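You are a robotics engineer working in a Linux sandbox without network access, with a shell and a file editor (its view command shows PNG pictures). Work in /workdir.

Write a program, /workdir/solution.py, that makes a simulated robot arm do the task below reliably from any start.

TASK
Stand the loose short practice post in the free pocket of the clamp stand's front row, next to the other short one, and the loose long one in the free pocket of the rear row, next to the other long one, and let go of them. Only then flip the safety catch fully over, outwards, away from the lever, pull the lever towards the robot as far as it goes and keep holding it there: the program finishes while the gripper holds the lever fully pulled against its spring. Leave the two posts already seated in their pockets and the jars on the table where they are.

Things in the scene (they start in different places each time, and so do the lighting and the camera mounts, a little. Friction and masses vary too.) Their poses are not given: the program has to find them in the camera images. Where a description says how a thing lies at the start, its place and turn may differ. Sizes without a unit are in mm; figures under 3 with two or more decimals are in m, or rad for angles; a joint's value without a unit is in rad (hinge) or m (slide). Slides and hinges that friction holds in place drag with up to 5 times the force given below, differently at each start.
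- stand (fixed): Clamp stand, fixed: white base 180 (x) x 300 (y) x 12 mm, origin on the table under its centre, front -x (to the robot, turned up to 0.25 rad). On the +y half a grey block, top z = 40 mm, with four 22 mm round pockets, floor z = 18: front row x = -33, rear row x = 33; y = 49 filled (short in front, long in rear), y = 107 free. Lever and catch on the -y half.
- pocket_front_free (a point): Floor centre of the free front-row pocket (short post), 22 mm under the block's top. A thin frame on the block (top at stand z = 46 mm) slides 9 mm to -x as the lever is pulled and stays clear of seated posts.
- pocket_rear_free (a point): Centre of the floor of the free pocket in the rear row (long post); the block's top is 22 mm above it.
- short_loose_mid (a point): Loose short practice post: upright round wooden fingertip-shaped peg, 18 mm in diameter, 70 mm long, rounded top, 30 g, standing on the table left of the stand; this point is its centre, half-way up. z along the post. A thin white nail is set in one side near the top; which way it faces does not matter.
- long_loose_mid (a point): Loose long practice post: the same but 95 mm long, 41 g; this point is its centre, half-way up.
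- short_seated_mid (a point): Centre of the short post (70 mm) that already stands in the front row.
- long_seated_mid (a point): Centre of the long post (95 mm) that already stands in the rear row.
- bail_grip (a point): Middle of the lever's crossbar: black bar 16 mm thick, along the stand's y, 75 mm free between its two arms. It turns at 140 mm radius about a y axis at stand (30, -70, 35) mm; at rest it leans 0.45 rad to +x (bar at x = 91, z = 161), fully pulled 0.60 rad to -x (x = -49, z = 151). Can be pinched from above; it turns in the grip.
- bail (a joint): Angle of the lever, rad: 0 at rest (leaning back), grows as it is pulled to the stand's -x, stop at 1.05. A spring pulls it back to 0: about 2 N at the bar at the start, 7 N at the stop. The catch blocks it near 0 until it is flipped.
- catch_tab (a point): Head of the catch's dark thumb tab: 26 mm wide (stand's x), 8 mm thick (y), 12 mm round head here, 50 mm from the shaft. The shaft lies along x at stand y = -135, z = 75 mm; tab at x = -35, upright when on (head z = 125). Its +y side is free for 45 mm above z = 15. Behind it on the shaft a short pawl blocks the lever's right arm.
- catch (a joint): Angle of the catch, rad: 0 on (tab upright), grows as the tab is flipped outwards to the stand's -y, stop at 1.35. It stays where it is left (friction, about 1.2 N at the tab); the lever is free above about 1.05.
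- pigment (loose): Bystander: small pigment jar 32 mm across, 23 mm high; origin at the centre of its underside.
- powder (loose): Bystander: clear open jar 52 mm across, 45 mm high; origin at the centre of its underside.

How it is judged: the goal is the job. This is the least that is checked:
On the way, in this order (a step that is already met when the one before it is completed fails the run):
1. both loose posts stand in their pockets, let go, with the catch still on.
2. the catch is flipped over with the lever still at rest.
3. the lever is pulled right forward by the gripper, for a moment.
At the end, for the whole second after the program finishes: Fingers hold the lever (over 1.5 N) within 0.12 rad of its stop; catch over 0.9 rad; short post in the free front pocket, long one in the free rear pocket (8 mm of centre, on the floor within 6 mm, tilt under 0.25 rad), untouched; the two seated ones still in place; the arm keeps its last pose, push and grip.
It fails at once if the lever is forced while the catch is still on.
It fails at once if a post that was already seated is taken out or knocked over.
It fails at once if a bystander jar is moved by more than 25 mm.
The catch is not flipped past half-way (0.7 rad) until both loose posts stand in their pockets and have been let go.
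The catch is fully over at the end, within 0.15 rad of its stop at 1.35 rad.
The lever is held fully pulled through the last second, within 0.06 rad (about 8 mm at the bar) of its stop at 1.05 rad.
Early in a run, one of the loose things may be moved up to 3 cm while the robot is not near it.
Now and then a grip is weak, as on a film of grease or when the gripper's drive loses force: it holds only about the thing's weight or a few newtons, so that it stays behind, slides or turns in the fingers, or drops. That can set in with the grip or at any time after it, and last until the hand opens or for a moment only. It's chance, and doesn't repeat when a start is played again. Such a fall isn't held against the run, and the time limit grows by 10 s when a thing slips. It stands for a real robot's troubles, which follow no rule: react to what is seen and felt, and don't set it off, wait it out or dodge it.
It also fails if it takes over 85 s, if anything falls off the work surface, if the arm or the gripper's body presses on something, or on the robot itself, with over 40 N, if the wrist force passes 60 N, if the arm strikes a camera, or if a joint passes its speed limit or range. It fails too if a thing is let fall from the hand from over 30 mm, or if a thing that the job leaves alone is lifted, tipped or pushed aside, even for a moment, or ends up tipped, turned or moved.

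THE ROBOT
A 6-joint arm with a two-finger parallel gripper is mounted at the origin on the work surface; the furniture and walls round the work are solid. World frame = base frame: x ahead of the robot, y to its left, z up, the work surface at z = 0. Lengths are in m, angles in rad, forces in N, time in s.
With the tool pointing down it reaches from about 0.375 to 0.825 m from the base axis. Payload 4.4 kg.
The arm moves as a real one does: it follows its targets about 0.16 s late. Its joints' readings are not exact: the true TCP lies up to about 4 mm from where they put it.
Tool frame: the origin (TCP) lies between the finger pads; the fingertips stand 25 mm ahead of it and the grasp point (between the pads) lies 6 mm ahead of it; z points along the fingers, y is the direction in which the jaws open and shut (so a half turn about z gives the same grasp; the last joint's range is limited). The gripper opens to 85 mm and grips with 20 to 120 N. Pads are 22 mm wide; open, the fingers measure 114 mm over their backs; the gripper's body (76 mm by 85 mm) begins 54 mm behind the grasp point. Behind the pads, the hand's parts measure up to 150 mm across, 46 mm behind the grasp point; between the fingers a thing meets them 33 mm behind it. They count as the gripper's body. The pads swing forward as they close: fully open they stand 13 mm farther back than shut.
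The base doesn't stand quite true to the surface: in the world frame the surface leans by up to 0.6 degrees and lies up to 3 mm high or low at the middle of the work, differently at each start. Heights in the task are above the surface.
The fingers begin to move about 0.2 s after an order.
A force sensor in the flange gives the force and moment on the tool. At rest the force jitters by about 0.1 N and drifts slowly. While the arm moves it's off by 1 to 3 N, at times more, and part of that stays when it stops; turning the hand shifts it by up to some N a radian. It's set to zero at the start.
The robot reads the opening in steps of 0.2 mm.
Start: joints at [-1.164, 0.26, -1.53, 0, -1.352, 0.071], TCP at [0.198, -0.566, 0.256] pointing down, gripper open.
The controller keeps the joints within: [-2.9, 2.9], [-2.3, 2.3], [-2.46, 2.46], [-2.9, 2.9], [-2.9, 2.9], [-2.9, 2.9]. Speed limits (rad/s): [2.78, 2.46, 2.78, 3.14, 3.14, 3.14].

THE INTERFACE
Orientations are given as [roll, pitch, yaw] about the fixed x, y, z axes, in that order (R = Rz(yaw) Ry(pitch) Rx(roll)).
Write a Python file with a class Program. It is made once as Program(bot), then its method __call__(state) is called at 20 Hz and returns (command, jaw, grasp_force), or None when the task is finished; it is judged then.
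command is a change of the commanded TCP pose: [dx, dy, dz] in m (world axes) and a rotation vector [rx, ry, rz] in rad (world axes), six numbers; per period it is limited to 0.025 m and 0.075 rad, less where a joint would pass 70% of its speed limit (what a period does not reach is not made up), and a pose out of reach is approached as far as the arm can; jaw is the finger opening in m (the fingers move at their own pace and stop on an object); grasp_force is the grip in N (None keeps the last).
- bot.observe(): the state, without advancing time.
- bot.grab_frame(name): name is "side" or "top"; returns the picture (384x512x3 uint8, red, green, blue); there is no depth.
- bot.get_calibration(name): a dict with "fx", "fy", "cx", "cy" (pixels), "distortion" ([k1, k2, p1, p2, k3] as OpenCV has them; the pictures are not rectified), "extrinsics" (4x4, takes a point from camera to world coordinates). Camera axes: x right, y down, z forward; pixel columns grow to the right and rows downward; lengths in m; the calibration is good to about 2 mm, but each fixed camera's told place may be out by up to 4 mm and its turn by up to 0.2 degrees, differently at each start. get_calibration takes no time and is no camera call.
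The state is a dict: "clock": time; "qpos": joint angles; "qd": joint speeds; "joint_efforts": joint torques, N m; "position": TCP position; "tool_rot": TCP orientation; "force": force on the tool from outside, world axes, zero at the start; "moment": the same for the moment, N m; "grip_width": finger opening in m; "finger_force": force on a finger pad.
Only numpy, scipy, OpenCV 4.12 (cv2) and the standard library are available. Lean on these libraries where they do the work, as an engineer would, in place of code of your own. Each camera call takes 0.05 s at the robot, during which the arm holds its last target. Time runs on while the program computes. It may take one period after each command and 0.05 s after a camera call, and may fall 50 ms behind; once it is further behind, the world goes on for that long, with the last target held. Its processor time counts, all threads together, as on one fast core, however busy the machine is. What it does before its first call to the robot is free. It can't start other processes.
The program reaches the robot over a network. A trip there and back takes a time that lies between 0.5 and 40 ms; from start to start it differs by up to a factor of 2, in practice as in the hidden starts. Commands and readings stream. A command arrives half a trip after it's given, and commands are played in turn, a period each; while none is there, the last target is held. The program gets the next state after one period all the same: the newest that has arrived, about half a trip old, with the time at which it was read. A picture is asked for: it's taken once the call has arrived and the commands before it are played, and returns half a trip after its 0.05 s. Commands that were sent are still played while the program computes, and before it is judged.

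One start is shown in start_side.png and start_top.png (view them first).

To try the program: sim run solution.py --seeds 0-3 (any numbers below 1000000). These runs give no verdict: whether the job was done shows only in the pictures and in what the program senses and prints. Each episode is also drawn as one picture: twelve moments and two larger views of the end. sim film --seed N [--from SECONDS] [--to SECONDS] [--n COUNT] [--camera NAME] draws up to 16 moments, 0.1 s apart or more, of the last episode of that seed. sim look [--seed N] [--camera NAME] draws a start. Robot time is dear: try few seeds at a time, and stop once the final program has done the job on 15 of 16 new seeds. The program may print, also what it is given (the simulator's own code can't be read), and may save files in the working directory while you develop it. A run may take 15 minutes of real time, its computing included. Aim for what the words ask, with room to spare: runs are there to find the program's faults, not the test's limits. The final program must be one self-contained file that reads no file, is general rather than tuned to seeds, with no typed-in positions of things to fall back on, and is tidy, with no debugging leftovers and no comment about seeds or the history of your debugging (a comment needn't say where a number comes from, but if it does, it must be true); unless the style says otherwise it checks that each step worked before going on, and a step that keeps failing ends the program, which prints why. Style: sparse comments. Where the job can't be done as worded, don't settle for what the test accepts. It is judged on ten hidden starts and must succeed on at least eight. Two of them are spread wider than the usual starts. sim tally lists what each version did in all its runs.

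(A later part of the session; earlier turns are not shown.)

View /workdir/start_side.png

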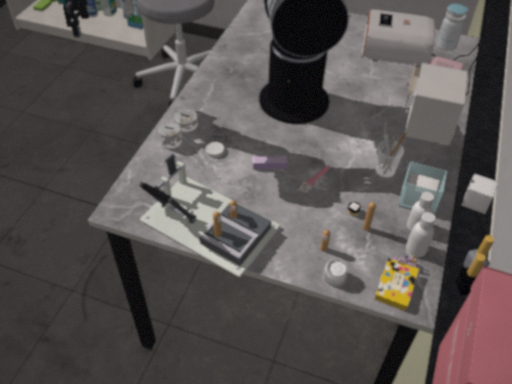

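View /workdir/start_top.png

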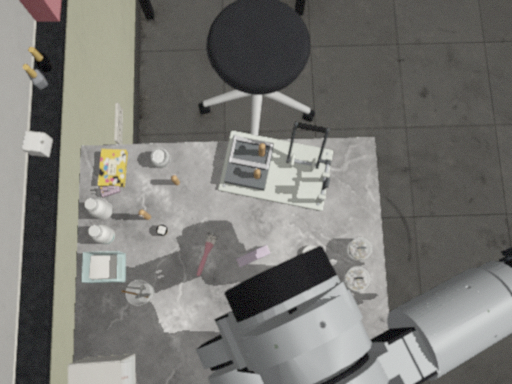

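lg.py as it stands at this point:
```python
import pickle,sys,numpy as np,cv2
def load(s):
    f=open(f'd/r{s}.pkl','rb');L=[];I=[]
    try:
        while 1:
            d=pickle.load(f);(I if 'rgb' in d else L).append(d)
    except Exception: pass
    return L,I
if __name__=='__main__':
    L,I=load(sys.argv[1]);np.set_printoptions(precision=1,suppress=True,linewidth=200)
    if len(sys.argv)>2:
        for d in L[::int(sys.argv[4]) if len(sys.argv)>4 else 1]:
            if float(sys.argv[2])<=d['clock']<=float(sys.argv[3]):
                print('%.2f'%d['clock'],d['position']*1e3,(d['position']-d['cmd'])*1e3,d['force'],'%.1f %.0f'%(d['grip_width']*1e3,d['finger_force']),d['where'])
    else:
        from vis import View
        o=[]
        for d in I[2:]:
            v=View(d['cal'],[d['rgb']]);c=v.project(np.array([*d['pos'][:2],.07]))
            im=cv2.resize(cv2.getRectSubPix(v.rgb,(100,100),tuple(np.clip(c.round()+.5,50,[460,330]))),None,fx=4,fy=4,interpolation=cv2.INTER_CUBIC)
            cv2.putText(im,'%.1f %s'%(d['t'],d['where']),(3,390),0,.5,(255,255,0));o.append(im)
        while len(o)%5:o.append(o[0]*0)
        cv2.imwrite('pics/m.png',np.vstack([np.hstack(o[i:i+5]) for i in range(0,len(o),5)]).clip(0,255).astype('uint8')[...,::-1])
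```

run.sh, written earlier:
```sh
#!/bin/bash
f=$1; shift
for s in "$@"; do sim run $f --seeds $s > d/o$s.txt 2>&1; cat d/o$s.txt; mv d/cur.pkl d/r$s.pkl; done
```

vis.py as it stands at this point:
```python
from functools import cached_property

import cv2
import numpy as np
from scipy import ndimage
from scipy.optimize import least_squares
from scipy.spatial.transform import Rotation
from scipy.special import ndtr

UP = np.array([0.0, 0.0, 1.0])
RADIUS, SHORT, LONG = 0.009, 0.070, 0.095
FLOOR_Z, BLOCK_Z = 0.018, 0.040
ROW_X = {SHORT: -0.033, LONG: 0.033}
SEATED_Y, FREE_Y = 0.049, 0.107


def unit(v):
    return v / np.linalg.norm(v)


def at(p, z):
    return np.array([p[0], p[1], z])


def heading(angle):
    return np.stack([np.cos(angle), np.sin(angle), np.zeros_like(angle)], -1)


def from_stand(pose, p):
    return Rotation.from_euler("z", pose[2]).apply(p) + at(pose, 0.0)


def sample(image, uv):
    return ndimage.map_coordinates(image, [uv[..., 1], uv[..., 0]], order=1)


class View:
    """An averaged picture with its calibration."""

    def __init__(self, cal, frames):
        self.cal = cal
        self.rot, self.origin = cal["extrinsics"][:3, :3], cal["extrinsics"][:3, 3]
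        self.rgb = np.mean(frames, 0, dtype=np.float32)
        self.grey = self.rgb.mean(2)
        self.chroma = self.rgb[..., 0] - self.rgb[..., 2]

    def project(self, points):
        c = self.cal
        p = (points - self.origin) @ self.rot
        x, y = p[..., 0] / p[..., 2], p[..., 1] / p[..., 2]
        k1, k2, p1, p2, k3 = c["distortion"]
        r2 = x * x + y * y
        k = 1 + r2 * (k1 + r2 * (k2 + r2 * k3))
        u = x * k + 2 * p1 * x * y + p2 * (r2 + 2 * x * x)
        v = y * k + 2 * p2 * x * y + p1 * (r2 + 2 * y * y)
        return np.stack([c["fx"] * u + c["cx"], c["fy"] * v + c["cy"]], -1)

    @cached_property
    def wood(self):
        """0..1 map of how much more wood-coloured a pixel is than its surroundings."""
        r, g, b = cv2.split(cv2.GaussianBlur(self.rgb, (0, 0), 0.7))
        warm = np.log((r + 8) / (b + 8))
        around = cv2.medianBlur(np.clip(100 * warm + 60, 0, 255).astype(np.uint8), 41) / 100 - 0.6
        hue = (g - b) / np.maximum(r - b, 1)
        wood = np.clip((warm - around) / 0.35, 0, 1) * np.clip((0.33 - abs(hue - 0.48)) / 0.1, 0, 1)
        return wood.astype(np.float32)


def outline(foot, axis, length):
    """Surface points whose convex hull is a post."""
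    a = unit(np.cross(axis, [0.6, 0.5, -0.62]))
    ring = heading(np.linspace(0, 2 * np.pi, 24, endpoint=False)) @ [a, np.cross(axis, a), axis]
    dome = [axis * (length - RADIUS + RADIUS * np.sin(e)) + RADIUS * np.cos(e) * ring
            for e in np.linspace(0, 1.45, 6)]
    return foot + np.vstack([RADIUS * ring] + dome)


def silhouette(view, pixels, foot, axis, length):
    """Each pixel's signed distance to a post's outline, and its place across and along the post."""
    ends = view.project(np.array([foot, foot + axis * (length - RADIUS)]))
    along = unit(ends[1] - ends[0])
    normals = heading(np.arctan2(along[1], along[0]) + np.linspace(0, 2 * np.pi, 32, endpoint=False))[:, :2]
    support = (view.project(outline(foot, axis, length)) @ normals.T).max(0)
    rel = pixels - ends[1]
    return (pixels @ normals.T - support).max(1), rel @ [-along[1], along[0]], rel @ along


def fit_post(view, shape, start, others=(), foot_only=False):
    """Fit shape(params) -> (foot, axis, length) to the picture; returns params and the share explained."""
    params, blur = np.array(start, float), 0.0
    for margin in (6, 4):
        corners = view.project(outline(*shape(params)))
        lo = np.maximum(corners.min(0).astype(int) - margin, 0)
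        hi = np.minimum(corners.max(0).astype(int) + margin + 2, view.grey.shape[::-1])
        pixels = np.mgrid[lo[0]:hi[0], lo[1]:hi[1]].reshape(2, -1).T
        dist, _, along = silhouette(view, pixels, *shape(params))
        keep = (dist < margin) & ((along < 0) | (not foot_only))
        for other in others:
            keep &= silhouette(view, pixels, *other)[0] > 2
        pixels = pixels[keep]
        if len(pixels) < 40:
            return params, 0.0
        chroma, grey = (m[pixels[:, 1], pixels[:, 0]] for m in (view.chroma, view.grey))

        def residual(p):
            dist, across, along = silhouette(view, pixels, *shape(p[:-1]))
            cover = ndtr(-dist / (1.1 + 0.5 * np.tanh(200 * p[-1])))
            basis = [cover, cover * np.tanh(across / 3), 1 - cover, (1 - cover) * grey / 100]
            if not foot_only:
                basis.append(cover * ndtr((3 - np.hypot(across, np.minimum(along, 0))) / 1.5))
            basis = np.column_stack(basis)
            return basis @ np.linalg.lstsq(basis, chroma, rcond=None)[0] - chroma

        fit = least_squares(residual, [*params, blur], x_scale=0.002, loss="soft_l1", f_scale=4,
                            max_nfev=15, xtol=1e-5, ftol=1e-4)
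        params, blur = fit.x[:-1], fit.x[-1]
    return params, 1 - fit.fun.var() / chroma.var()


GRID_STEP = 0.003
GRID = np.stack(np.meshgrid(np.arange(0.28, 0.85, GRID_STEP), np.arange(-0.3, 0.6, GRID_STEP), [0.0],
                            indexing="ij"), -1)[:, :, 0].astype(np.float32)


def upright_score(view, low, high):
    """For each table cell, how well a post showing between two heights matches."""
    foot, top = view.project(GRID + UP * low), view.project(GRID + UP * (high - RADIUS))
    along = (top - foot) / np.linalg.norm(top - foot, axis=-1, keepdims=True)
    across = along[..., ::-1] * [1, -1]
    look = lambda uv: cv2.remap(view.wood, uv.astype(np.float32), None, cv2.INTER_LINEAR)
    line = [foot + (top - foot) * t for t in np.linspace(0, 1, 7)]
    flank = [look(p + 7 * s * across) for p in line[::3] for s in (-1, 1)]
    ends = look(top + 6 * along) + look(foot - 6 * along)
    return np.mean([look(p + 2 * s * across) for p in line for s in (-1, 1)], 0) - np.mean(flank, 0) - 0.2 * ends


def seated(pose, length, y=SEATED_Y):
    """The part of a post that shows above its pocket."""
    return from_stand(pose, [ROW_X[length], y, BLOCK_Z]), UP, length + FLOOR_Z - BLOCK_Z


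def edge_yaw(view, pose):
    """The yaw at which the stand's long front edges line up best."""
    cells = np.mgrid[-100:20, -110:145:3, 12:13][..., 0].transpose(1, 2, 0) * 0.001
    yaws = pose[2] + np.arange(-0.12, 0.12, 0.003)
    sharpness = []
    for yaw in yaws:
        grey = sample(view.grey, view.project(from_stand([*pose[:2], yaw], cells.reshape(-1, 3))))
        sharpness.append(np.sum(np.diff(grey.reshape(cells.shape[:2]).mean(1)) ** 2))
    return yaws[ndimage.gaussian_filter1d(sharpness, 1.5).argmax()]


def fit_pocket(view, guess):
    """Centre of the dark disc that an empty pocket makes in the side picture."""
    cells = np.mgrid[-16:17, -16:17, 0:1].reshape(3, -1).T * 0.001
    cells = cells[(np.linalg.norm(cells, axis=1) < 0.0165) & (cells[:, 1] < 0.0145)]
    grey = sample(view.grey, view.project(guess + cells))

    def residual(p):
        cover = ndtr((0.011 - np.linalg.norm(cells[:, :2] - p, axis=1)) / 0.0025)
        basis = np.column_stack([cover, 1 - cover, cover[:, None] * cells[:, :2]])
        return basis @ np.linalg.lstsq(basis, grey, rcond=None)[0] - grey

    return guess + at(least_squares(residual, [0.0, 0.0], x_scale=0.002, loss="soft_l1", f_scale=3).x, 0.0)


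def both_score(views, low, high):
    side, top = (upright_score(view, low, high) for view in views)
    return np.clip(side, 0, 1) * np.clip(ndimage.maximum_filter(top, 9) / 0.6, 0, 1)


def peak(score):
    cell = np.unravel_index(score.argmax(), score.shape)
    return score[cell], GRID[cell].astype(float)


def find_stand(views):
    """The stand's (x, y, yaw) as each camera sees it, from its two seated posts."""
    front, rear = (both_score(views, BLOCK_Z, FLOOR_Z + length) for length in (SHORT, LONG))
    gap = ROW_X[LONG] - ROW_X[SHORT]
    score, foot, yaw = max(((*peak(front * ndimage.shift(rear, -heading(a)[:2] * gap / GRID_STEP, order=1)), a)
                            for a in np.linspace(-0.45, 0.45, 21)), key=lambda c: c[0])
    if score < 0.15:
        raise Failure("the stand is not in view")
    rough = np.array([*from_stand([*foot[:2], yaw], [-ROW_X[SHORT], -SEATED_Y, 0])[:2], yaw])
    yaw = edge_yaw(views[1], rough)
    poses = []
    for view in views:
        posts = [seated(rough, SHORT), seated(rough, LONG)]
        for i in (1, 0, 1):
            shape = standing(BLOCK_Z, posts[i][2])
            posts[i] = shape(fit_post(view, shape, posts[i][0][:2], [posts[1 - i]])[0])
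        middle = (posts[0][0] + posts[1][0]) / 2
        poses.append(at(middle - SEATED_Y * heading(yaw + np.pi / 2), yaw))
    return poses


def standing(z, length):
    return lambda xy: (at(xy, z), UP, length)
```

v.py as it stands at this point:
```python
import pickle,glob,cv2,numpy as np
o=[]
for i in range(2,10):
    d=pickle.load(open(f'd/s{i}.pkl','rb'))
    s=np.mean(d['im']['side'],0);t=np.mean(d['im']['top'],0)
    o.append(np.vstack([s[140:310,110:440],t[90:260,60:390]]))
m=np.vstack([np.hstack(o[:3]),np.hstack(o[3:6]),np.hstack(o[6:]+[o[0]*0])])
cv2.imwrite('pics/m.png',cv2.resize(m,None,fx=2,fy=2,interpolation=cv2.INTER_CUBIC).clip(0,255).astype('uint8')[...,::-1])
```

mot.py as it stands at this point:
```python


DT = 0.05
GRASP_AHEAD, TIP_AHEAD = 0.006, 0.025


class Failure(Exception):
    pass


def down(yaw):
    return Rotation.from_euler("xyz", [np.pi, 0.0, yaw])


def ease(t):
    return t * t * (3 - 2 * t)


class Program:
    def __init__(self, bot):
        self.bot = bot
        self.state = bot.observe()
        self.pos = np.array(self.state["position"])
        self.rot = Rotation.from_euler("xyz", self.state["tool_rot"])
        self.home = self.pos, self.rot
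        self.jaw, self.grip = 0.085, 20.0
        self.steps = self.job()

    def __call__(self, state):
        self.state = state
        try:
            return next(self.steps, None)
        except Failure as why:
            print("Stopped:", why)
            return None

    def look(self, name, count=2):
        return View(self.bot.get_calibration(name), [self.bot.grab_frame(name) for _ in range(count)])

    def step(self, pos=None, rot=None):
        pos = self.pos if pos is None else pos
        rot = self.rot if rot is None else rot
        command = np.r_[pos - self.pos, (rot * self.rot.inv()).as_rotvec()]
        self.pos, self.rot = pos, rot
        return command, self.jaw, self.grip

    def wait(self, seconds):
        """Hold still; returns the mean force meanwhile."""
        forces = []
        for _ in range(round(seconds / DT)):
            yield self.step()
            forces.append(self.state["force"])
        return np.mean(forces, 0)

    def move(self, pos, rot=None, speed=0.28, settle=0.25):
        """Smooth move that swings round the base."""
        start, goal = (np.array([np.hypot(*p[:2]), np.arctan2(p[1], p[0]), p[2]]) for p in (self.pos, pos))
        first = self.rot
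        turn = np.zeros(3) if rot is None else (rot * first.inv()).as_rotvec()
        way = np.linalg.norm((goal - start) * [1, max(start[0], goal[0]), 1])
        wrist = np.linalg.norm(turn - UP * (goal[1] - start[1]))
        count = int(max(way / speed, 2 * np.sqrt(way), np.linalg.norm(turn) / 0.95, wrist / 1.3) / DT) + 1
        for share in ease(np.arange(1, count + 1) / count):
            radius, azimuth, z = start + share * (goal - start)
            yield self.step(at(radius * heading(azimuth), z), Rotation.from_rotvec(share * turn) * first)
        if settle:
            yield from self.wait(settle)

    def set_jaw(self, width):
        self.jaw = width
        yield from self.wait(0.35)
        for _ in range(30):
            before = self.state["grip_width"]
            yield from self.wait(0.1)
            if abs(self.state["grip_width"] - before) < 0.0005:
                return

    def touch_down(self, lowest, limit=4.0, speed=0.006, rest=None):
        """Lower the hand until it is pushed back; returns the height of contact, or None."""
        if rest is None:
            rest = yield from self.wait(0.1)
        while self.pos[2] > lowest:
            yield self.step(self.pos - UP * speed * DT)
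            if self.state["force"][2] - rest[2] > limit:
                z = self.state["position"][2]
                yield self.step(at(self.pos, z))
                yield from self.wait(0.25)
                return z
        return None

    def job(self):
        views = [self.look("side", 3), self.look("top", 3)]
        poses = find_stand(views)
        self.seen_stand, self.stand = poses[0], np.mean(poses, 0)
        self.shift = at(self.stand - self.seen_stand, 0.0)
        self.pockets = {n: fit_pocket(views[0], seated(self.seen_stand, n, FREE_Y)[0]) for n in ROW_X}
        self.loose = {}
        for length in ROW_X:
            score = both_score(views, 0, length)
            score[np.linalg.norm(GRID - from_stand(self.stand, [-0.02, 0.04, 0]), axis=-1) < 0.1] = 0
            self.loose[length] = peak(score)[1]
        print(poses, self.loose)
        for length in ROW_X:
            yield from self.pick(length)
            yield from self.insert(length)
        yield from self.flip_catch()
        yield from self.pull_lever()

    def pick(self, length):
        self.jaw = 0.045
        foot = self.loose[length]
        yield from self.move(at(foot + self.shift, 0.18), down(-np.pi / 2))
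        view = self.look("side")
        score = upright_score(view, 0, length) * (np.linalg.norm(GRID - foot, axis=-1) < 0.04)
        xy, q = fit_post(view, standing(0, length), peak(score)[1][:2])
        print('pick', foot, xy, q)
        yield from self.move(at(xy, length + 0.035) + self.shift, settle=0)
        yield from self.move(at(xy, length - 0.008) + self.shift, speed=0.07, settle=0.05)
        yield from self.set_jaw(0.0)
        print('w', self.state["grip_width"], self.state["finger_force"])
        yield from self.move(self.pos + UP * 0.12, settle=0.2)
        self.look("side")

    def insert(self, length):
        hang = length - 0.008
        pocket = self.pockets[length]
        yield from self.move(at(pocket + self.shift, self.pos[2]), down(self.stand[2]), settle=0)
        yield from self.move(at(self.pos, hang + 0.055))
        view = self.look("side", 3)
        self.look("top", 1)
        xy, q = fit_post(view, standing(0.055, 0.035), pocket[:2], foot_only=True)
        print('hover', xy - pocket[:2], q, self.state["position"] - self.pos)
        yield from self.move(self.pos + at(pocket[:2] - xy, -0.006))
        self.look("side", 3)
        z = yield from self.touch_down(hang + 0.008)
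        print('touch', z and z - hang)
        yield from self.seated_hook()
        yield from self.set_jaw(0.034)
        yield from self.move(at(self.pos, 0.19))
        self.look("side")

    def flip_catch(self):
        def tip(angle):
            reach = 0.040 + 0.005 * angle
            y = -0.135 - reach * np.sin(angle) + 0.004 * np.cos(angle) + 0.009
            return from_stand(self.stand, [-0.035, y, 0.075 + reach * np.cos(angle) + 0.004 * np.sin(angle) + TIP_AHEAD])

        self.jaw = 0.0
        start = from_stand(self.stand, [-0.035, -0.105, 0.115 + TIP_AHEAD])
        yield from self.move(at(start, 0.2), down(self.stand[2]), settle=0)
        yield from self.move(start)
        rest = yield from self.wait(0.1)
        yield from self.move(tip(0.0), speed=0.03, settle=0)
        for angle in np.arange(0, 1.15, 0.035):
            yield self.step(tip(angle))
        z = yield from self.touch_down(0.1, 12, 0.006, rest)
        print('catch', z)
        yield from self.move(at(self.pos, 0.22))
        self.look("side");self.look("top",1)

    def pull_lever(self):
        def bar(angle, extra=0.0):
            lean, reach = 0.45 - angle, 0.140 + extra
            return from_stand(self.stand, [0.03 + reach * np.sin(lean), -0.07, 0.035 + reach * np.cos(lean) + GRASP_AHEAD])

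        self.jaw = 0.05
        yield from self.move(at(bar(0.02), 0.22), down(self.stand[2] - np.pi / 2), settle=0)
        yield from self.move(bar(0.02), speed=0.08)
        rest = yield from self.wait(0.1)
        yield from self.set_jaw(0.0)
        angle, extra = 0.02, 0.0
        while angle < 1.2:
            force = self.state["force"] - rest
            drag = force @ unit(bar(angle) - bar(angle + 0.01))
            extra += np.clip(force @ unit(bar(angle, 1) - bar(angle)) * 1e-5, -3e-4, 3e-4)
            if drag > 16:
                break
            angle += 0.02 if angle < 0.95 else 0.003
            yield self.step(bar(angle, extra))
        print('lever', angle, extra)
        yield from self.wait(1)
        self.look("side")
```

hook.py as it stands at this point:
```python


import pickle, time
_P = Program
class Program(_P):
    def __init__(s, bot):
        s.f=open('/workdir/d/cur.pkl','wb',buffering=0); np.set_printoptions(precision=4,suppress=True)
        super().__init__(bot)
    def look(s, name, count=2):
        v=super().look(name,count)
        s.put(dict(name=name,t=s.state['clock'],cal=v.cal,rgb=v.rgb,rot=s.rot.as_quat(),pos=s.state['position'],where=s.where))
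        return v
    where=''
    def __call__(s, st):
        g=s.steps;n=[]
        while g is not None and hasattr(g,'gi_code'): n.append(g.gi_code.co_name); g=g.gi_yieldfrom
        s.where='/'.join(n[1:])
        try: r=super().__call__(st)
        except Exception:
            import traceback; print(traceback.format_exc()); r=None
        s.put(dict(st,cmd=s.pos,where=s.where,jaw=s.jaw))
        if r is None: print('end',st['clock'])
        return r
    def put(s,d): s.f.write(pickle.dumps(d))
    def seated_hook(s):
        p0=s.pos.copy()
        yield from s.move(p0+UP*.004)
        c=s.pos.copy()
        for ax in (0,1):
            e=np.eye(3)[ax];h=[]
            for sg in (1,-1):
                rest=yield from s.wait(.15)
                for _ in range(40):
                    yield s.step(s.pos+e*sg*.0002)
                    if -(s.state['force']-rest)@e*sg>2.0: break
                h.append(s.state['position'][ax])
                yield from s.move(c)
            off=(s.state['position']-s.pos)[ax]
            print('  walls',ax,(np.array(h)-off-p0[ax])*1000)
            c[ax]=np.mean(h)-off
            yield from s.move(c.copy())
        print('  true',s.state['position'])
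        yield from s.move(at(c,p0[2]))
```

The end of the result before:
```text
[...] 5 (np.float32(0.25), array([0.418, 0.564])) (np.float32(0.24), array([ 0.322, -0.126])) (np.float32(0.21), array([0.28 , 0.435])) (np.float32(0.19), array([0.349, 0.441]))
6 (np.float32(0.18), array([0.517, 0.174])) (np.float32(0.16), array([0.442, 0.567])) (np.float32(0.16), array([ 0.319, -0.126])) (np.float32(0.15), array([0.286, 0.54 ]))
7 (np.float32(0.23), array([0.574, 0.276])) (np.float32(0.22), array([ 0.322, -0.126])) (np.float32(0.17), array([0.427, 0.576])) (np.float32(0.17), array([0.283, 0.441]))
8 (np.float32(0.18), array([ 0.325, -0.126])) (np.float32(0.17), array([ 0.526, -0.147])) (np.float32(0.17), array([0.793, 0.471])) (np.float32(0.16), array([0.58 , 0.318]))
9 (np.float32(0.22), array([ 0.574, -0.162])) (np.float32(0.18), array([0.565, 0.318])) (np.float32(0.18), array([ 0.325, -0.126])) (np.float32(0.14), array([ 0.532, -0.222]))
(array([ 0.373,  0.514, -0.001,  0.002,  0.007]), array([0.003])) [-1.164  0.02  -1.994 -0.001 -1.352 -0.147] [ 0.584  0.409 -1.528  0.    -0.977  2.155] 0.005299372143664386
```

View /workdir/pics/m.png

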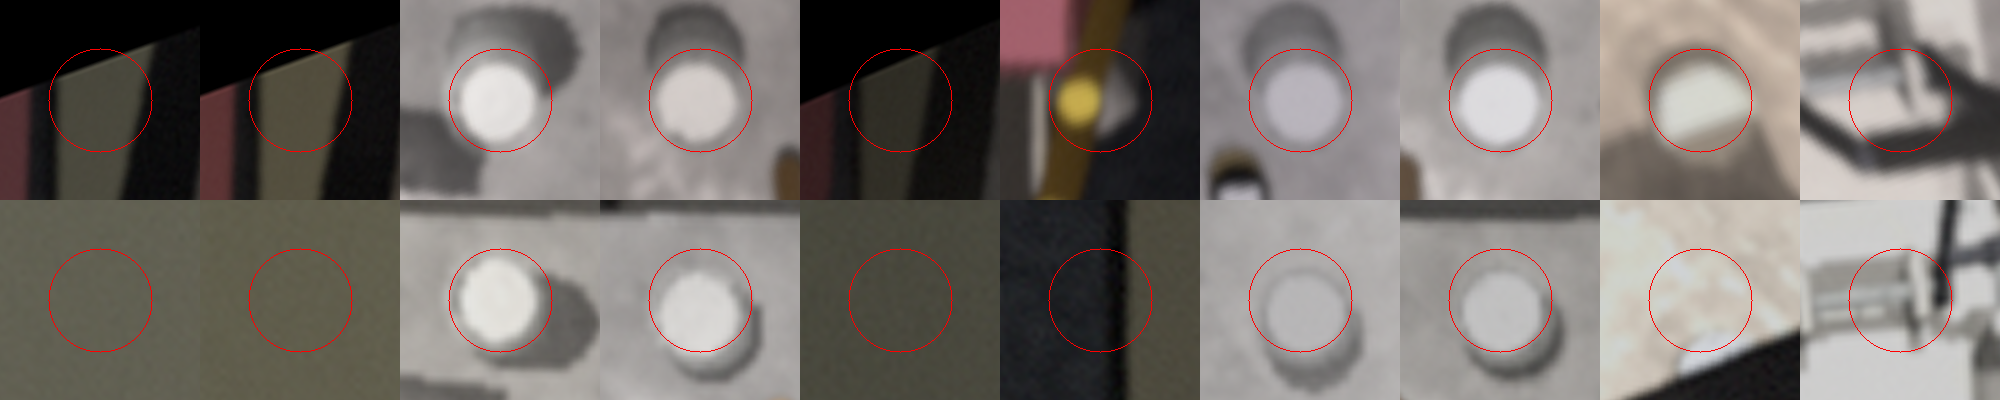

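```bash
cd /workdir; cp vis.py vis0.py; cat > vis.py <<'E'
"""Seat two practice posts in the clamp stand, flip its catch and hold its lever."""
from functools import cached_property

import cv2
import numpy as np
from numpy.linalg import norm
from scipy import ndimage
from scipy.optimize import least_squares
from scipy.spatial.transform import Rotation
from scipy.special import ndtr

cv2.setNumThreads(1)

UP = np.array([0.0, 0.0, 1.0])
RADIUS, SHORT, LONG = 0.009, 0.070, 0.095
NAME = {SHORT: "short", LONG: "long"}

# Stand frame.
BASE_Z, FLOOR_Z, BLOCK_Z = 0.012, 0.018, 0.040
ROW_X = {SHORT: -0.033, LONG: 0.033}
SEATED_Y, FREE_Y = 0.049, 0.107
LEVER_STOP = 1.05

DT = 0.05
GRASP_AHEAD, TIP_AHEAD = 0.006, 0.025
TRAVEL_Z = 0.225
TRIES = 4

CELL = 0.003
GRID = np.mgrid[0.25:0.8:CELL, -0.3:0.6:CELL, 0:1][..., 0].transpose(1, 2, 0)


class Failure(Exception):
    pass


def unit(v):
    return v / norm(v, axis=-1, keepdims=True)


def at(p, z):
    return np.array([p[0], p[1], z])


def heading(angle):
    return np.stack([np.cos(angle), np.sin(angle), np.zeros_like(angle)], -1)


def bearing(v):
    return np.arctan2(v[1], v[0])


def from_stand(pose, p):
    return Rotation.from_euler("z", pose[2]).apply(p) + at(pose, 0.0)


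def seated(pose, length, y=SEATED_Y):
    """The (foot, axis, length) of the part of a post that shows above its pocket."""
    return from_stand(pose, [ROW_X[length], y, BLOCK_Z]), UP, length + FLOOR_Z - BLOCK_Z


def standing(z, length):
    return lambda xy: (at(xy, z), UP, length)


def sample(image, uv):
    return ndimage.map_coordinates(image, [uv[..., 1], uv[..., 0]], order=1)


def near(p, radius):
    return norm(GRID[..., :2] - p[:2], axis=-1) < radius


def peak(score):
    cell = np.unravel_index(score.argmax(), score.shape)
    return score[cell], GRID[cell]


class View:
    """An averaged picture with its calibration."""

    def __init__(self, cal, frames, shift=0.0):
        self.cal = cal
        self.rot, self.origin = cal["extrinsics"][:3, :3], cal["extrinsics"][:3, 3] + shift
        self.rgb = np.mean(frames, 0, dtype=np.float32)
        self.grey = self.rgb.mean(2)
        self.chroma = self.rgb[..., 0] - self.rgb[..., 2]

    def project(self, points):
        c = self.cal
        p = (points - self.origin) @ self.rot
        x, y = p[..., 0] / p[..., 2], p[..., 1] / p[..., 2]
        k1, k2, p1, p2, k3 = c["distortion"]
        r2 = x * x + y * y
        k = 1 + r2 * (k1 + r2 * (k2 + r2 * k3))
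        u = x * k + 2 * p1 * x * y + p2 * (r2 + 2 * x * x)
        v = y * k + 2 * p2 * x * y + p1 * (r2 + 2 * y * y)
        return np.stack([c["fx"] * u + c["cx"], c["fy"] * v + c["cy"]], -1)

    def rays(self, uv):
        c = self.cal
        matrix = np.array([[c["fx"], 0, c["cx"]], [0, c["fy"], c["cy"]], [0, 0, 1]])
        xy = cv2.undistortPoints(uv.reshape(-1, 1, 2).astype(float), matrix, np.array(c["distortion"]))[:, 0]
        return unit(np.c_[xy, np.ones(len(xy))] @ self.rot.T).reshape(*uv.shape[:-1], 3)

    @cached_property
    def wood(self):
        """0..1 map of how much more wood-coloured a pixel is than its surroundings."""
        r, g, b = cv2.split(cv2.GaussianBlur(self.rgb, (0, 0), 0.7))
        warm = np.log((r + 8) / (b + 8))
        around = cv2.medianBlur(np.clip(100 * warm + 60, 0, 255).astype(np.uint8), 41) / 100 - 0.6
        hue = (g - b) / np.maximum(r - b, 1)
        wood = np.clip((warm - around) / 0.35, 0, 1) * np.clip((0.33 - abs(hue - 0.48)) / 0.1, 0, 1)
        return wood.astype(np.float32)


def trace(view, rays, foot, axis, length):
    """Per ray: distance outside a post's outline, place across and along it, and how far the surface faces up."""
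    sideways = unit(np.cross(axis, rays))
    onwards = np.cross(rays, sideways)
    u, v = sideways @ (view.origin - foot), onwards @ (view.origin - foot)
    sin, cos = onwards @ axis, -rays @ axis
    w = v - (length - RADIUS) * sin
    nu, nv = heading(np.linspace(0, np.pi / 2, 8)).T[:2, :, None, None]
    rim = (abs(u) * nu - v * nv - RADIUS * np.hypot(nu, nv * cos)).max(0)
    outside = np.maximum(rim, np.hypot(u, np.maximum(w, 0)) - RADIUS)
    bulge, dome_bulge = (np.sqrt(np.maximum(RADIUS ** 2 - r2, 1e-6)) for r2 in (u * u, u * u + w * w))
    along = (v + bulge * cos) / sin
    facing = u * sideways[..., 2] + np.where(along > length - RADIUS,
                                             w * onwards[..., 2] - dome_bulge * rays[..., 2],
                                             -bulge * (rays[..., 2] + cos * axis[2]) / sin)
    return outside, u, along, np.clip(facing / RADIUS, 0, 1) * ndtr(along / 0.001)


def fit_post(view, shape, start, others=(), foot_only=False):
    """Fit shape(params) -> (foot, axis, length) to the picture; returns params and the share explained."""
    params = np.r_[start, 0.0]
    for margin in (0.014, 0.009):
        foot, axis, length = shape(params[:-1])
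        ends = view.project(np.array([foot, foot + axis * length]))
        (u0, v0), (u1, v1) = ends.min(0).astype(int) - 10, ends.max(0).astype(int) + 12
        if min(u0, v0) < 0 or v1 > view.grey.shape[0] or u1 > view.grey.shape[1]:
            return params[:-1], 0.0
        rays = view.rays(np.mgrid[u0:u1, v0:v1].T)
        outside, _, along, _ = trace(view, rays, foot, axis, length)
        keep = (outside < margin) & ((along < 0.025) | (not foot_only))
        for other in others:
            keep &= trace(view, rays, *other)[0] > 0.005
        if keep.sum() < 40:
            return params[:-1], 0.0
        chroma, grey = (image[v0:v1, u0:u1][keep] for image in (view.chroma, view.grey))

        def residual(p):
            outside, across, _, facing = trace(view, rays, *shape(p[:-1]))
            layers = ndtr(-outside / 0.0012) * np.array([np.ones_like(facing), across / RADIUS, facing])
            blur = 1.0 + 0.6 * np.tanh(200 * p[-1])
            cover, slope, lit = ndimage.gaussian_filter(layers, (0, blur, blur), radius=4)[:, keep]
            basis = np.column_stack([cover, slope, lit * (not foot_only), 1 - cover, (1 - cover) * grey / 100])
            return basis @ np.linalg.lstsq(basis, chroma, rcond=1e-4)[0] - chroma

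        fit = least_squares(residual, params, x_scale=0.002, bounds=(params - 0.012, params + 0.012),
                            loss="soft_l1", f_scale=3, max_nfev=12, xtol=1e-5, ftol=1e-3)
        params = fit.x
    return params[:-1], 1 - fit.fun.var() / chroma.var()


def upright_score(view, low, high):
    """For each table cell, how well a post showing between two heights matches."""
    def wood(uv):
        return cv2.remap(view.wood, uv.astype(np.float32), None, cv2.INTER_LINEAR)

    foot, top = view.project(GRID + UP * low), view.project(GRID + UP * (high - RADIUS))
    along = unit(top - foot)
    across = along[..., ::-1] * [1, -1]
    line = np.linspace(foot, top, 7)
    body = [wood(p + s * across) for p in line for s in (-2, 2)]
    flanks = [wood(p + s * across) for p in line[::3] for s in (-7, 7)]
    return np.mean(body, 0) - np.mean(flanks, 0) - 0.2 * (wood(top + 6 * along) + wood(foot - 6 * along))


def both_score(views, low, high):
    side, top = (upright_score(view, low, high) for view in views)
    return np.clip(side, 0, 1) * np.clip(ndimage.maximum_filter(top, 9) / 0.6, 0, 1)


def edge_yaw(view, pose):
    """The yaw at which the stand's long front edges line up best."""
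    cells = np.mgrid[-100:20, -110:145:3, 0:1][..., 0].transpose(1, 2, 0) * 0.001 + UP * BASE_Z
    yaws = pose[2] + np.arange(-0.15, 0.15, 0.003)
    sharpness = []
    for yaw in yaws:
        grey = sample(view.grey, view.project(from_stand(at(pose, yaw), cells.reshape(-1, 3))))
        sharpness.append(np.sum(np.diff(grey.reshape(cells.shape[:2]).mean(1)) ** 2))
    return yaws[ndimage.gaussian_filter1d(sharpness, 1.5).argmax()]


def find_stand(views):
    """The stand's (x, y, yaw) as each camera sees it, from its two seated posts."""
    front, rear = (both_score(views, BLOCK_Z, FLOOR_Z + length) for length in (SHORT, LONG))
    gap = (ROW_X[LONG] - ROW_X[SHORT]) / CELL
    score, foot, yaw = max(((*peak(front * ndimage.shift(rear, -heading(a)[:2] * gap, order=1)), a)
                            for a in np.linspace(-0.45, 0.45, 21)), key=lambda c: c[0])
    if score < 0.15:
        raise Failure("the stand is not in view")
    rough = at(from_stand(at(foot, yaw), [-ROW_X[SHORT], -SEATED_Y, 0]), yaw)
    yaw = edge_yaw(views[1], rough)
    poses = []
    for view in views:
        posts = [seated(rough, SHORT), seated(rough, LONG)]
        for i in (1, 0, 1):
            shape = standing(BLOCK_Z, posts[i][2])
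            posts[i] = shape(fit_post(view, shape, posts[i][0][:2], [posts[1 - i]])[0])
        poses.append(at((posts[0][0] + posts[1][0]) / 2 - SEATED_Y * heading(yaw + np.pi / 2), yaw))
    return poses


def fit_pocket(view, guess):
    """Centre of the dark disc that an empty pocket makes in the side picture."""
    cells = np.mgrid[-16:17, -16:15, 0:1].reshape(3, -1).T * 0.001
    cells = cells[norm(cells, axis=1) < 0.0165]
    grey = sample(view.grey, view.project(guess + cells))

    def residual(p):
        cover = ndtr((0.011 - norm(cells[:, :2] - p, axis=1)) / 0.0025)
        basis = np.column_stack([cover, 1 - cover, cover[:, None] * cells[:, :2]])
        return basis @ np.linalg.lstsq(basis, grey, rcond=None)[0] - grey

    return guess + at(least_squares(residual, [0.0, 0.0], x_scale=0.002, loss="soft_l1", f_scale=3).x, 0.0)


def jar_score(view):
    """For each table cell, how much it looks like the bright top of the powder jar."""
    plan = sample(np.log(view.grey + 10), view.project(GRID + UP * 0.04))
    steps = [np.roll(plan, np.round(d * 0.016 / CELL).astype(int), (0, 1))
             - np.roll(plan, np.round(d * 0.025 / CELL).astype(int), (0, 1))
             for d in heading(np.arange(16) * np.pi / 8)[:, :2]]
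    return np.mean(steps, 0) - 0.7 * np.std(steps, 0)
E
cat > t5.py <<'E'
from vis import *
from lg import load
import pickle,time
np.set_printoptions(precision=1,suppress=True,linewidth=200)
for i in range(10):
    d=pickle.load(open(f'd/s{i}.pkl','rb'));t=time.process_time();V=[View(d['cal'][n],d['im'][n]) for n in('side','top')];P=find_stand(V)
    print(i,'%.2f'%(time.process_time()-t),(P[0]-P[1])[:2]*1e3,*[(fit_pocket(V[0],g)-g)[:2]*1e3 for g in [seated(P[0],n,FREE_Y)[0] for n in ROW_X]],end=' ')
    for v,p in zip(V,P): v.origin=v.origin+at(np.mean(P,0)-p,0)
    m=0
    for n in ROW_X:
        f=peak(both_score(V,0,n)*~near(from_stand(P[0],[-.02,.04,0]),.1))[1];m=m|near(f,.16)
        a,q=fit_post(V[0],lambda x:(at(x,0),UP,x[2]),[*f[:2],n]);b,q2=fit_post(V[1],standing(0,n),f[:2])
        print('|',(a-[*b,n])*1e3,'%.2f %.2f'%(q,q2),end='')
    s=jar_score(V[0])*m
    for k in range(4):
        a,c=peak(s);print(' %.2f'%a,(c[:2]*1e3).astype(int),end='');s[near(c,.03)]=-1
    print()
L,I=load(0)
for k in(7,8,10,14):
    v=View(I[k]['cal'],[I[k]['rgb']]);w=ndimage.gaussian_filter(sample(v.wood,v.project(GRID+UP*.009)),5)*near(np.array([.41,.05]),.06);c=peak(w)[1]
    for a0 in (0,np.pi):
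        sh=lambda p:(at(p,.009)-heading(p[2]*30)*.035,heading(p[2]*30),.07)
        p,q=fit_post(v,sh,[*c[:2],a0/30]);print(I[k]['t'],p*[1e3,1e3,30*57.3],q)
E
OMP_NUM_THREADS=1 python3 t5.py
```

```text
0 0.26 [-3.7  3.2] [1.2 2. ] [1.3 2.2] | [-6.5 -0.3 -2.9] 0.94 0.96| [-6.  -2.3 -3.2] 0.99 0.91 0.24 [562 312] 0.13 [552  33] 0.08 [571 399] 0.06 [502 414]
1 0.24 [ 5.  -3.6] [ 2.  -0.2] [ 2.3 -0.5] | [-4.8 -1.9 -4.6] 0.98 0.98| [-5.5 -0.3 -4.6] 0.99 0.96 0.17 [349 444] 0.13 [412 441] 0.08 [574 312] 0.07 [406 237]
2 0.24 [9.2 4.4] [ 0.2 -0.4] [-0.9 -0.5] | [-9.6 -2.9 -3.1] 0.99 0.96| [-8.  -3.2 -3.7] 0.99 0.95 0.27 [577 276] 0.14 [412 450] 0.13 [355 387] 0.11 [595 390]
3 0.22 [2.7 4.4] [ 2.2 -0.1] [2.7 0.8] | [0.2 0.3 0.4] 0.97 0.97| [ 0.  -0.5 -0.3] 0.98 0.93 0.28 [568 294] 0.08 [634 285] 0.07 [346 177] 0.06 [634 315]
4 0.22 [ 5.5 -2.8] [2.  0.5] [2.3 0.9] | [-5.4 -0.2 -2.6] 0.98 0.97| [-2.8 -2.5 -3.6] 0.96 0.87 0.20 [580 267] 0.15 [640 399] 0.07 [562 414] 0.07 [640 291]
5 0.23 [2.9 0.2] [1.7 0.3] [1.8 1. ] | [-8.2 -0.9 -2. ] 0.97 0.97| [-4.4 -0.4 -2.3] 0.93 0.96 0.22 [367 384] 0.21 [343 441] 0.21 [556 278] 0.20 [283 438]
6 0.20 [1.6 6.1] [1.9 0.7] [2.  0.6] | [-3.  1. -3.] 0.94 0.98| [-4.4 -4.4 -2. ] 0.78 0.98 0.21 [514 171] 0.09 [298  48] 0.07 [265 213] 0.07 [304 150]
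7 0.23 [-2.9 -1.2] [2.5 1.5] [2.5 1.4] | [-2.  -0.6  0.5] 0.97 0.98| [-4.7  0.2 -1.5] 0.98 0.96 0.26 [571 276] 0.15 [589  99] 0.14 [634  84] 0.11 [540 102]
8 0.25 [-0.7 -3.7] [1.8 0.5] [2.5 0.4] | [-0.4 -0.4 -2.8] 0.98 0.93| [-2.3  0.9 -2.7] 0.97 0.94 0.19 [574 318] 0.17 [349 441] 0.09 [448 480] 0.09 [568 414]
9 0.23 [0.  0.4] [1.7 0.3] [1.8 0.7] | [-6.8  0.1 -4.4] 0.98 0.97| [-3.8 -1.4 -4.4] 0.98 0.94 0.08 [652  84] 0.07 [577   6] 0.07 [265 210] 0.06 [655  53]
26.7083 [411.2  42.3   4.4] 0.9744340273474229
26.7083 [406.3  41.9 184.3] 0.9879851277494904
28.475 [417.4  59.5   4.9] 0.8948464319567602
28.475 [415.9  59.8 184.5] 0.9316890182383158
33.525 [416.2  59.9   4.7] 0.8901627232197284
33.525 [412.5  59.8 184.6] 0.9075459613175477
57.3417 [416.2  60.    4.9] 0.890260173746604
57.3417 [412.5  59.8 184.8] 0.9085228723737051
```

```bash
cd /workdir; cat > mot.py <<'E'


def grasp_yaw(foot, posts, jars):
    """The hand's yaw that best clears the neighbours; jaws fore and aft if there is room."""
    def crowding(points, yaw, half_size):
        local = Rotation.from_euler("z", -yaw).apply(np.reshape(points, (-1, 3)) - foot)
        return norm(np.maximum(abs(local[:, :2]) - half_size, 0), axis=1).min(initial=1.0)

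    def room(yaw):
        knuckles = crowding(posts, yaw, [0.020, 0.068]) - RADIUS
        fingertips = crowding(jars, yaw, [0.012, 0.038]) - 0.026
        return min(knuckles, 0.018) + min(fingertips, 0.014) - 0.004 * abs(yaw + np.pi / 2)

    yaw = max(np.linspace(-np.pi, 0, 25), key=room)
    return yaw + np.pi if yaw < bearing(foot) - 2.1 else yaw


def down(yaw):
    return Rotation.from_euler("xyz", [np.pi, 0.0, yaw])


def ease(count):
    t = np.arange(1, count + 1) / count
    return t ** 3 * (10 - 15 * t + 6 * t * t)


class Program:
    def __init__(self, bot):
        self.bot = bot
        self.state = bot.observe()
        self.pos = np.array(self.state["position"])
        self.rot = Rotation.from_euler("xyz", self.state["tool_rot"])
        self.home = self.pos, self.rot
        self.jaw, self.grip = 0.085, 20.0
        self.shift = {"side": 0.0, "top": 0.0}
        self.steps = self.job()

    def __call__(self, state):
        self.state = state
        try:
            return next(self.steps, None)
        except Failure as why:
            print("Stopped:", why)
            return None

    # Motion: each generator yields one command per period.

    def step(self, pos=None, rot=None):
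        pos = self.pos if pos is None else pos
        rot = self.rot if rot is None else rot
        command = np.r_[pos - self.pos, (rot * self.rot.inv()).as_rotvec()]
        self.pos, self.rot = pos, rot
        return command, self.jaw, self.grip

    def wait(self, seconds):
        """Hold still; returns the mean force meanwhile."""
        forces = []
        for _ in range(round(seconds / DT)):
            yield self.step()
            forces.append(self.state["force"])
        return np.mean(forces, 0)

    def move(self, pos, rot=None, speed=0.24):
        """Smooth move that swings round the base."""
        start, goal = (np.array([norm(p[:2]), bearing(p), p[2]]) for p in (self.pos, pos))
        first = self.rot
        turn = np.zeros(3) if rot is None else (rot * first.inv()).as_rotvec()
        way = norm((goal - start) * [1, max(start[0], goal[0]), 1])
        wrist = norm(turn - UP * (goal[1] - start[1]))
        seconds = max(way / speed, 2.6 * np.sqrt(way), norm(turn) / 0.76, wrist / 1.0)
        for share in ease(int(seconds / DT) + 1):
            radius, azimuth, z = start + share * (goal - start)
            yield self.step(at(radius * heading(azimuth), z), Rotation.from_rotvec(share * turn) * first)

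    def settle(self, within=0.002):
        yield from self.wait(0.2)
        for _ in range(30):
            if norm(self.state["position"] - self.pos) < within:
                return
            yield self.step()
        if norm(self.state["position"] - self.pos) > 0.008:
            raise Failure("the arm does not reach its target")

    def set_jaw(self, width):
        self.jaw = width
        yield from self.wait(0.35)
        for _ in range(20):
            before = self.state["grip_width"]
            yield from self.wait(0.1)
            if abs(self.state["grip_width"] - before) < 0.0005:
                return

    def touch_down(self, lowest, speed=lambda z: 0.006, limit=4.0, rest=None, xy=None):
        """Lower the hand towards xy until it is pushed back; returns the height of contact, or None."""
        if rest is None:
            rest = yield from self.wait(0.15)
        xy = self.pos if xy is None else xy
        while self.pos[2] > lowest:
            aside = np.clip(0.3 * (xy - self.pos), -0.002, 0.002)
            yield self.step(self.pos + at(aside, -speed(self.pos[2]) * DT))
            if self.state["force"][2] - rest[2] > limit:
                z = self.state["position"][2]
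                yield self.step(at(self.pos, z + 0.001))
                return z
        return None

    # Sensing.

    def look(self, name, count=2):
        frames = [self.bot.grab_frame(name) for _ in range(count)]
        return View(self.bot.get_calibration(name), frames, self.shift[name])

    def holding(self):
        return 0.012 < self.state["grip_width"] < 0.023

    def foot_offset(self, hang, guess):
        """Where the held post's foot is seen, relative to the TCP reading, if it hangs this far below it."""
        before = self.state["position"]
        view = self.look("side")
        tcp = (before + self.bot.observe()["position"]) / 2
        z = tcp[2] - hang
        score, cell = peak(upright_score(view, z, z + guess) * near(tcp, 0.035))
        xy, quality = fit_post(view, standing(z, guess), cell[:2], foot_only=True)
        print('  foot', self.state["clock"], xy - tcp[:2], score, quality, tcp, z) #DBG
        if score < 0.15 or quality < 0.5:
            return np.zeros(3)
        return at(xy - tcp[:2], 0.0)

    def is_seated(self, view, length):
        foot, _, height = seated(self.stand, length, FREE_Y)
        others = [seated(self.stand, n, FREE_Y) for n in ROW_X if n != length and n not in self.loose]
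        fit, quality = fit_post(view, lambda p: (at(p, BLOCK_Z), UP, p[2]), at(foot, height), others)
        print('  seated', fit - at(foot, height), quality) #DBG
        return quality > 0.5 and norm(fit[:2] - foot[:2]) < 0.007 and abs(fit[2] - height) < 0.013

    # The job.

    def job(self):
        self.survey()
        for length in (SHORT, LONG):
            yield from self.seat(length)
        yield from self.retry(self.flip_catch, "the catch does not stay flipped")
        yield from self.retry(self.pull_lever, "the lever cannot be held at its stop")

    def retry(self, action, why):
        for _ in range(TRIES):
            if (yield from action()):
                return
        raise Failure(why)

    def survey(self):
        views = [self.look(name, 3) for name in self.shift]
        poses = find_stand(views)
        self.stand = np.mean(poses, 0)
        # Shift both cameras so that they agree on where the stand is.
        for name, view, pose in zip(self.shift, views, poses):
            self.shift[name] = at(self.stand - pose, 0.0)
            view.origin += self.shift[name]
        self.first_views = views
        self.pockets = {n: seated(self.stand, n, FREE_Y)[0] for n in ROW_X}
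        print('pockets', *[fit_pocket(views[0], p) - p for p in self.pockets.values()]) #DBG
        self.loose = {}
        for length in ROW_X:
            score = both_score(views, 0, length) * ~near(from_stand(self.stand, [-0.02, 0.04, 0]), 0.1)
            self.loose[length] = peak(score)[1]

    def seat(self, length):
        yield from self.pick(length)
        yield from self.insert(length)

    def pick(self, length):
        foot = self.loose.pop(length)
        posts = [*self.loose.values(), self.pockets[SHORT]]
        jars = jar_score(self.first_views[0]) > 0.13
        self.jaw = 0.05
        yield from self.move(at(foot, TRAVEL_Z), down(grasp_yaw(foot, posts, GRID[jars])))
        view = self.look("side")
        score, cell = peak(upright_score(view, 0, length) * near(foot, 0.04))
        xy, quality = fit_post(view, standing(0, length), cell[:2])
        print('pick', foot, xy, quality) #DBG
        yield from self.move(at(xy, length + 0.045))
        yield from self.move(at(xy, length - 0.008), speed=0.05)
        yield from self.settle()
        yield from self.set_jaw(0.0)
        self.hang = self.state["position"][2]
        yield from self.move(self.pos + UP * 0.12)

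    def insert(self, length):
        pocket, hang = self.pockets[length], self.hang
        # Facing the side camera, the fingers leave the post in its view.
        facing = bearing(self.first_views[0].origin - pocket)
        yield from self.move(at(pocket, self.pos[2]), down(facing))
        yield from self.move(at(pocket, hang + BLOCK_Z + 0.032), speed=0.06)
        for nudge in range(4):
            yield from self.wait(0.25)
            offset = self.foot_offset(hang, length)
            rim = hang + BLOCK_Z

            def speed(z):
                clear = z - rim - 0.004 if z > rim - 0.007 else z - rim + 0.019
                return np.clip(2.5 * clear, 0.006, 0.025)

            z = yield from self.touch_down(rim - 0.032, speed, xy=pocket - offset)
            print('touch', self.state["clock"], z and z - rim, self.state["position"] - self.pos) #DBG
            if z is None or z < rim - 0.012:
                break
            hang = z - BLOCK_Z
            yield from self.move(at(self.pos, z + 0.014))
        yield from self.seated_hook(pocket - offset) #DBG
        yield from self.set_jaw(0.034)
        yield from self.move(at(self.pos, TRAVEL_Z), speed=0.12)
        self.is_seated(self.look("side"), length)
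E
python3 - <<'E'
s=open('hook.py').read()
s=s[:s.index("    def seated_hook")]
open('hook.py','w').write(s+"    def seated_hook(s,aim):\n        yield from ()\n")
open('hook_gt.py','w').write('''
    def job(s):
        s.survey()
        for n in ROW_X: yield from s.seat(n)
    def seated_hook(s,aim):
        z=s.pos[2]
        yield from s.move(s.pos+UP*.007)
        yield from s.wait(.7)
        c=at(s.pos,z+.005)
        for ax in (1,0):
            e=np.eye(3)[ax];h=[]
            rest=yield from s.wait(.2)
            for sg in (1,-1):
                for _ in range(60):
                    yield s.step(at(s.pos,c[2])+e*sg*.00025)
                    if -(s.state['force']-rest)@e*sg>2.0: break
                h.append(s.state['position'].copy());print('    w',(h[-1]-aim)[:2]*1e3,s.state['force']-rest)
                yield s.step(c.copy())
                yield from s.wait(.2)
            c[ax]=np.mean(h,0)[ax]
            yield s.step(c.copy())
            yield from s.wait(.3)
        print('  true-aim',(c-aim)[:2]*1e3)
''')
E
cat vis.py mot.py hook.py hook_gt.py > dev.py; ./run.sh dev.py 0 1; python3 lg.py 1
```

View /workdir/pics/m.png

```text
seed 0: ran (58.91 s, 0.42 s of it while the program computed)
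  peaks (forces smoothed over 0.04 s; joint_speed as a share of its limit): {'wrist_N': 41.04, 'joint_speed': 0.55}
  printed:
    pockets [0.0013 0.0019 0.    ] [0.0013 0.0023 0.    ]
    pick [0.49  0.267 0.   ] [0.5028 0.2808] 0.9530199338405592
      foot 12.5167 [-0.0033  0.0005] 0.997983 0.9954647395383743 [0.5155 0.0319 0.1333] 0.07041373099342191
    touch 16.5917 -0.007180883924401568 [ 0.0005 -0.0003 -0.0015]
      foot 17.1417 [-0.0021  0.0012] 0.9933821 0.997215168675035 [0.5177 0.0313 0.1078] 0.05204262976847102
    touch 19.4583 -0.0007776420409955076 [ 0.0002 -0.0004 -0.0012]
      foot 20.0083 [-0.0017  0.0012] 1.0 0.9968476836339945 [0.5174 0.0306 0.109 ] 0.05399638274186499
    touch 22.3833 -0.0011785867218883223 [-0.0003 -0.0005 -0.0013]
      foot 22.9333 [-0.0005  0.0017] 0.9996012 0.9967072696760013 [0.5175 0.0309 0.1081] 0.054321770540266955
    touch 27.5583 -0.020246994368598517 [ 0.0003 -0.0003 -0.0011]
        w [0.1403 0.9639] [-4.8621 -2.2729  0.9229]
        w [ 0.3422 -0.2609] [-6.9454  2.6001  0.5116]
        w [ 1.3344 -1.0159] [-4.1197  1.0642  2.3985]
        w [ 1.2326 -1.0565] [ 3.2575 -0.359  -1.4241]
      true-aim [1.2835 0.3515]
      seated [0.0019 0.0003 0.0034] 0.9940512181821702
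    pick [0.502 0.153 0.   ] [0.5044 0.1538] 0.9851150213252964
      foot 44.8083 [-0.0025  0.0011] 0.8226679 0.9950619992762472 [0.5803 0.0159 0.1593] 0.07146249633490678
    touch 50.4833 -0.02244933660404319 [ 0.0001 -0.0003 -0.0011]
        w [0.2439 0.5994] [-1.8695 -2.9099  0.5977]
        w [ 0.3293 -0.9413] [-1.6325  2.4794  1.4878]
        w [ 1.4469 -1.4701] [-2.0433  0.6821  0.4741]
        w [ 0.2997 -1.6074] [ 2.0844 -1.5347 -1.1817]
      true-aim [ 0.8733 -0.1709]
      seated [0.0013 0.0027 0.0047] 0.9687855206854672
    end 57.4833
seed 0 drawn, picture: /workdir/pics/film_13_0.png
1 run
seed 1: ran (51.87 s, 0.6 s of it while the program computed)
  peaks (forces smoothed over 0.04 s; joint_speed as a share of its limit): {'wrist_N': 24.5, 'joint_speed': 0.29}
  printed:
    pockets [ 0.002  -0.0002  0.    ] [ 0.0024 -0.0005  0.    ]
    pick [0.373 0.258 0.   ] [0.3677 0.2398] 0.9465522276531725
      foot 11.8 [-0.0055  0.0027] 0.9548165 0.9804079345653833 [0.4592 0.094  0.1342] 0.07142424122194282
    touch 14.9167 -0.0009896390533747634 [ 0.0002 -0.0003 -0.0012]
      foot 15.4667 [-0.004   0.0007] 0.96461225 0.9929664208322748 [0.4641 0.091  0.1154] 0.05367717236661481
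    touch 20.3417 -0.021580174510832023 [ 0.0002 -0.0003 -0.0011]
        w [-0.2551  0.5285] [-0.9436 -2.3221  0.6897]
        w [ 0.7846 -1.4317] [-5.2799  3.4902  1.1636]
        w [ 2.2665 -1.5355] [-2.2106 -2.9581  1.6601]
        w [ 2.1733 -1.5678] [ 4.2551 -3.1348 -1.4268]
      true-aim [ 2.2199 -0.4516]
      seated [ 0.002   0.0008 -0.0006] 0.9806725314911799
    pick [0.415 0.3   0.   ] [0.4184 0.2996] 0.9696295281870605
      foot 35.675 [-0.0053 -0.0001] 0.9456449 0.9757254394077837 [0.5237 0.1084 0.1594] 0.07154636052432901
    touch 41.4417 -0.02272792864310602 [ 0.0002 -0.0003 -0.0011]
        w [-0.0027  0.409 ] [-1.6702 -2.4579  1.5842]
        w [ 1.4513 -1.7039] [-2.9788  3.1004  0.6163]
        w [15.2861  0.6321] [0.1408 0.3241 0.6157]
        w [ 3.8118 -2.4967] [ 7.4506  0.935  -0.551 ]
      true-aim [ 9.549  -0.6475]
      seated [ 0.0027  0.0007 -0.0021] 0.9762517063834076
    end 50.4417
seed 1 drawn, picture: /workdir/pics/film_14_1.png
1 run
```

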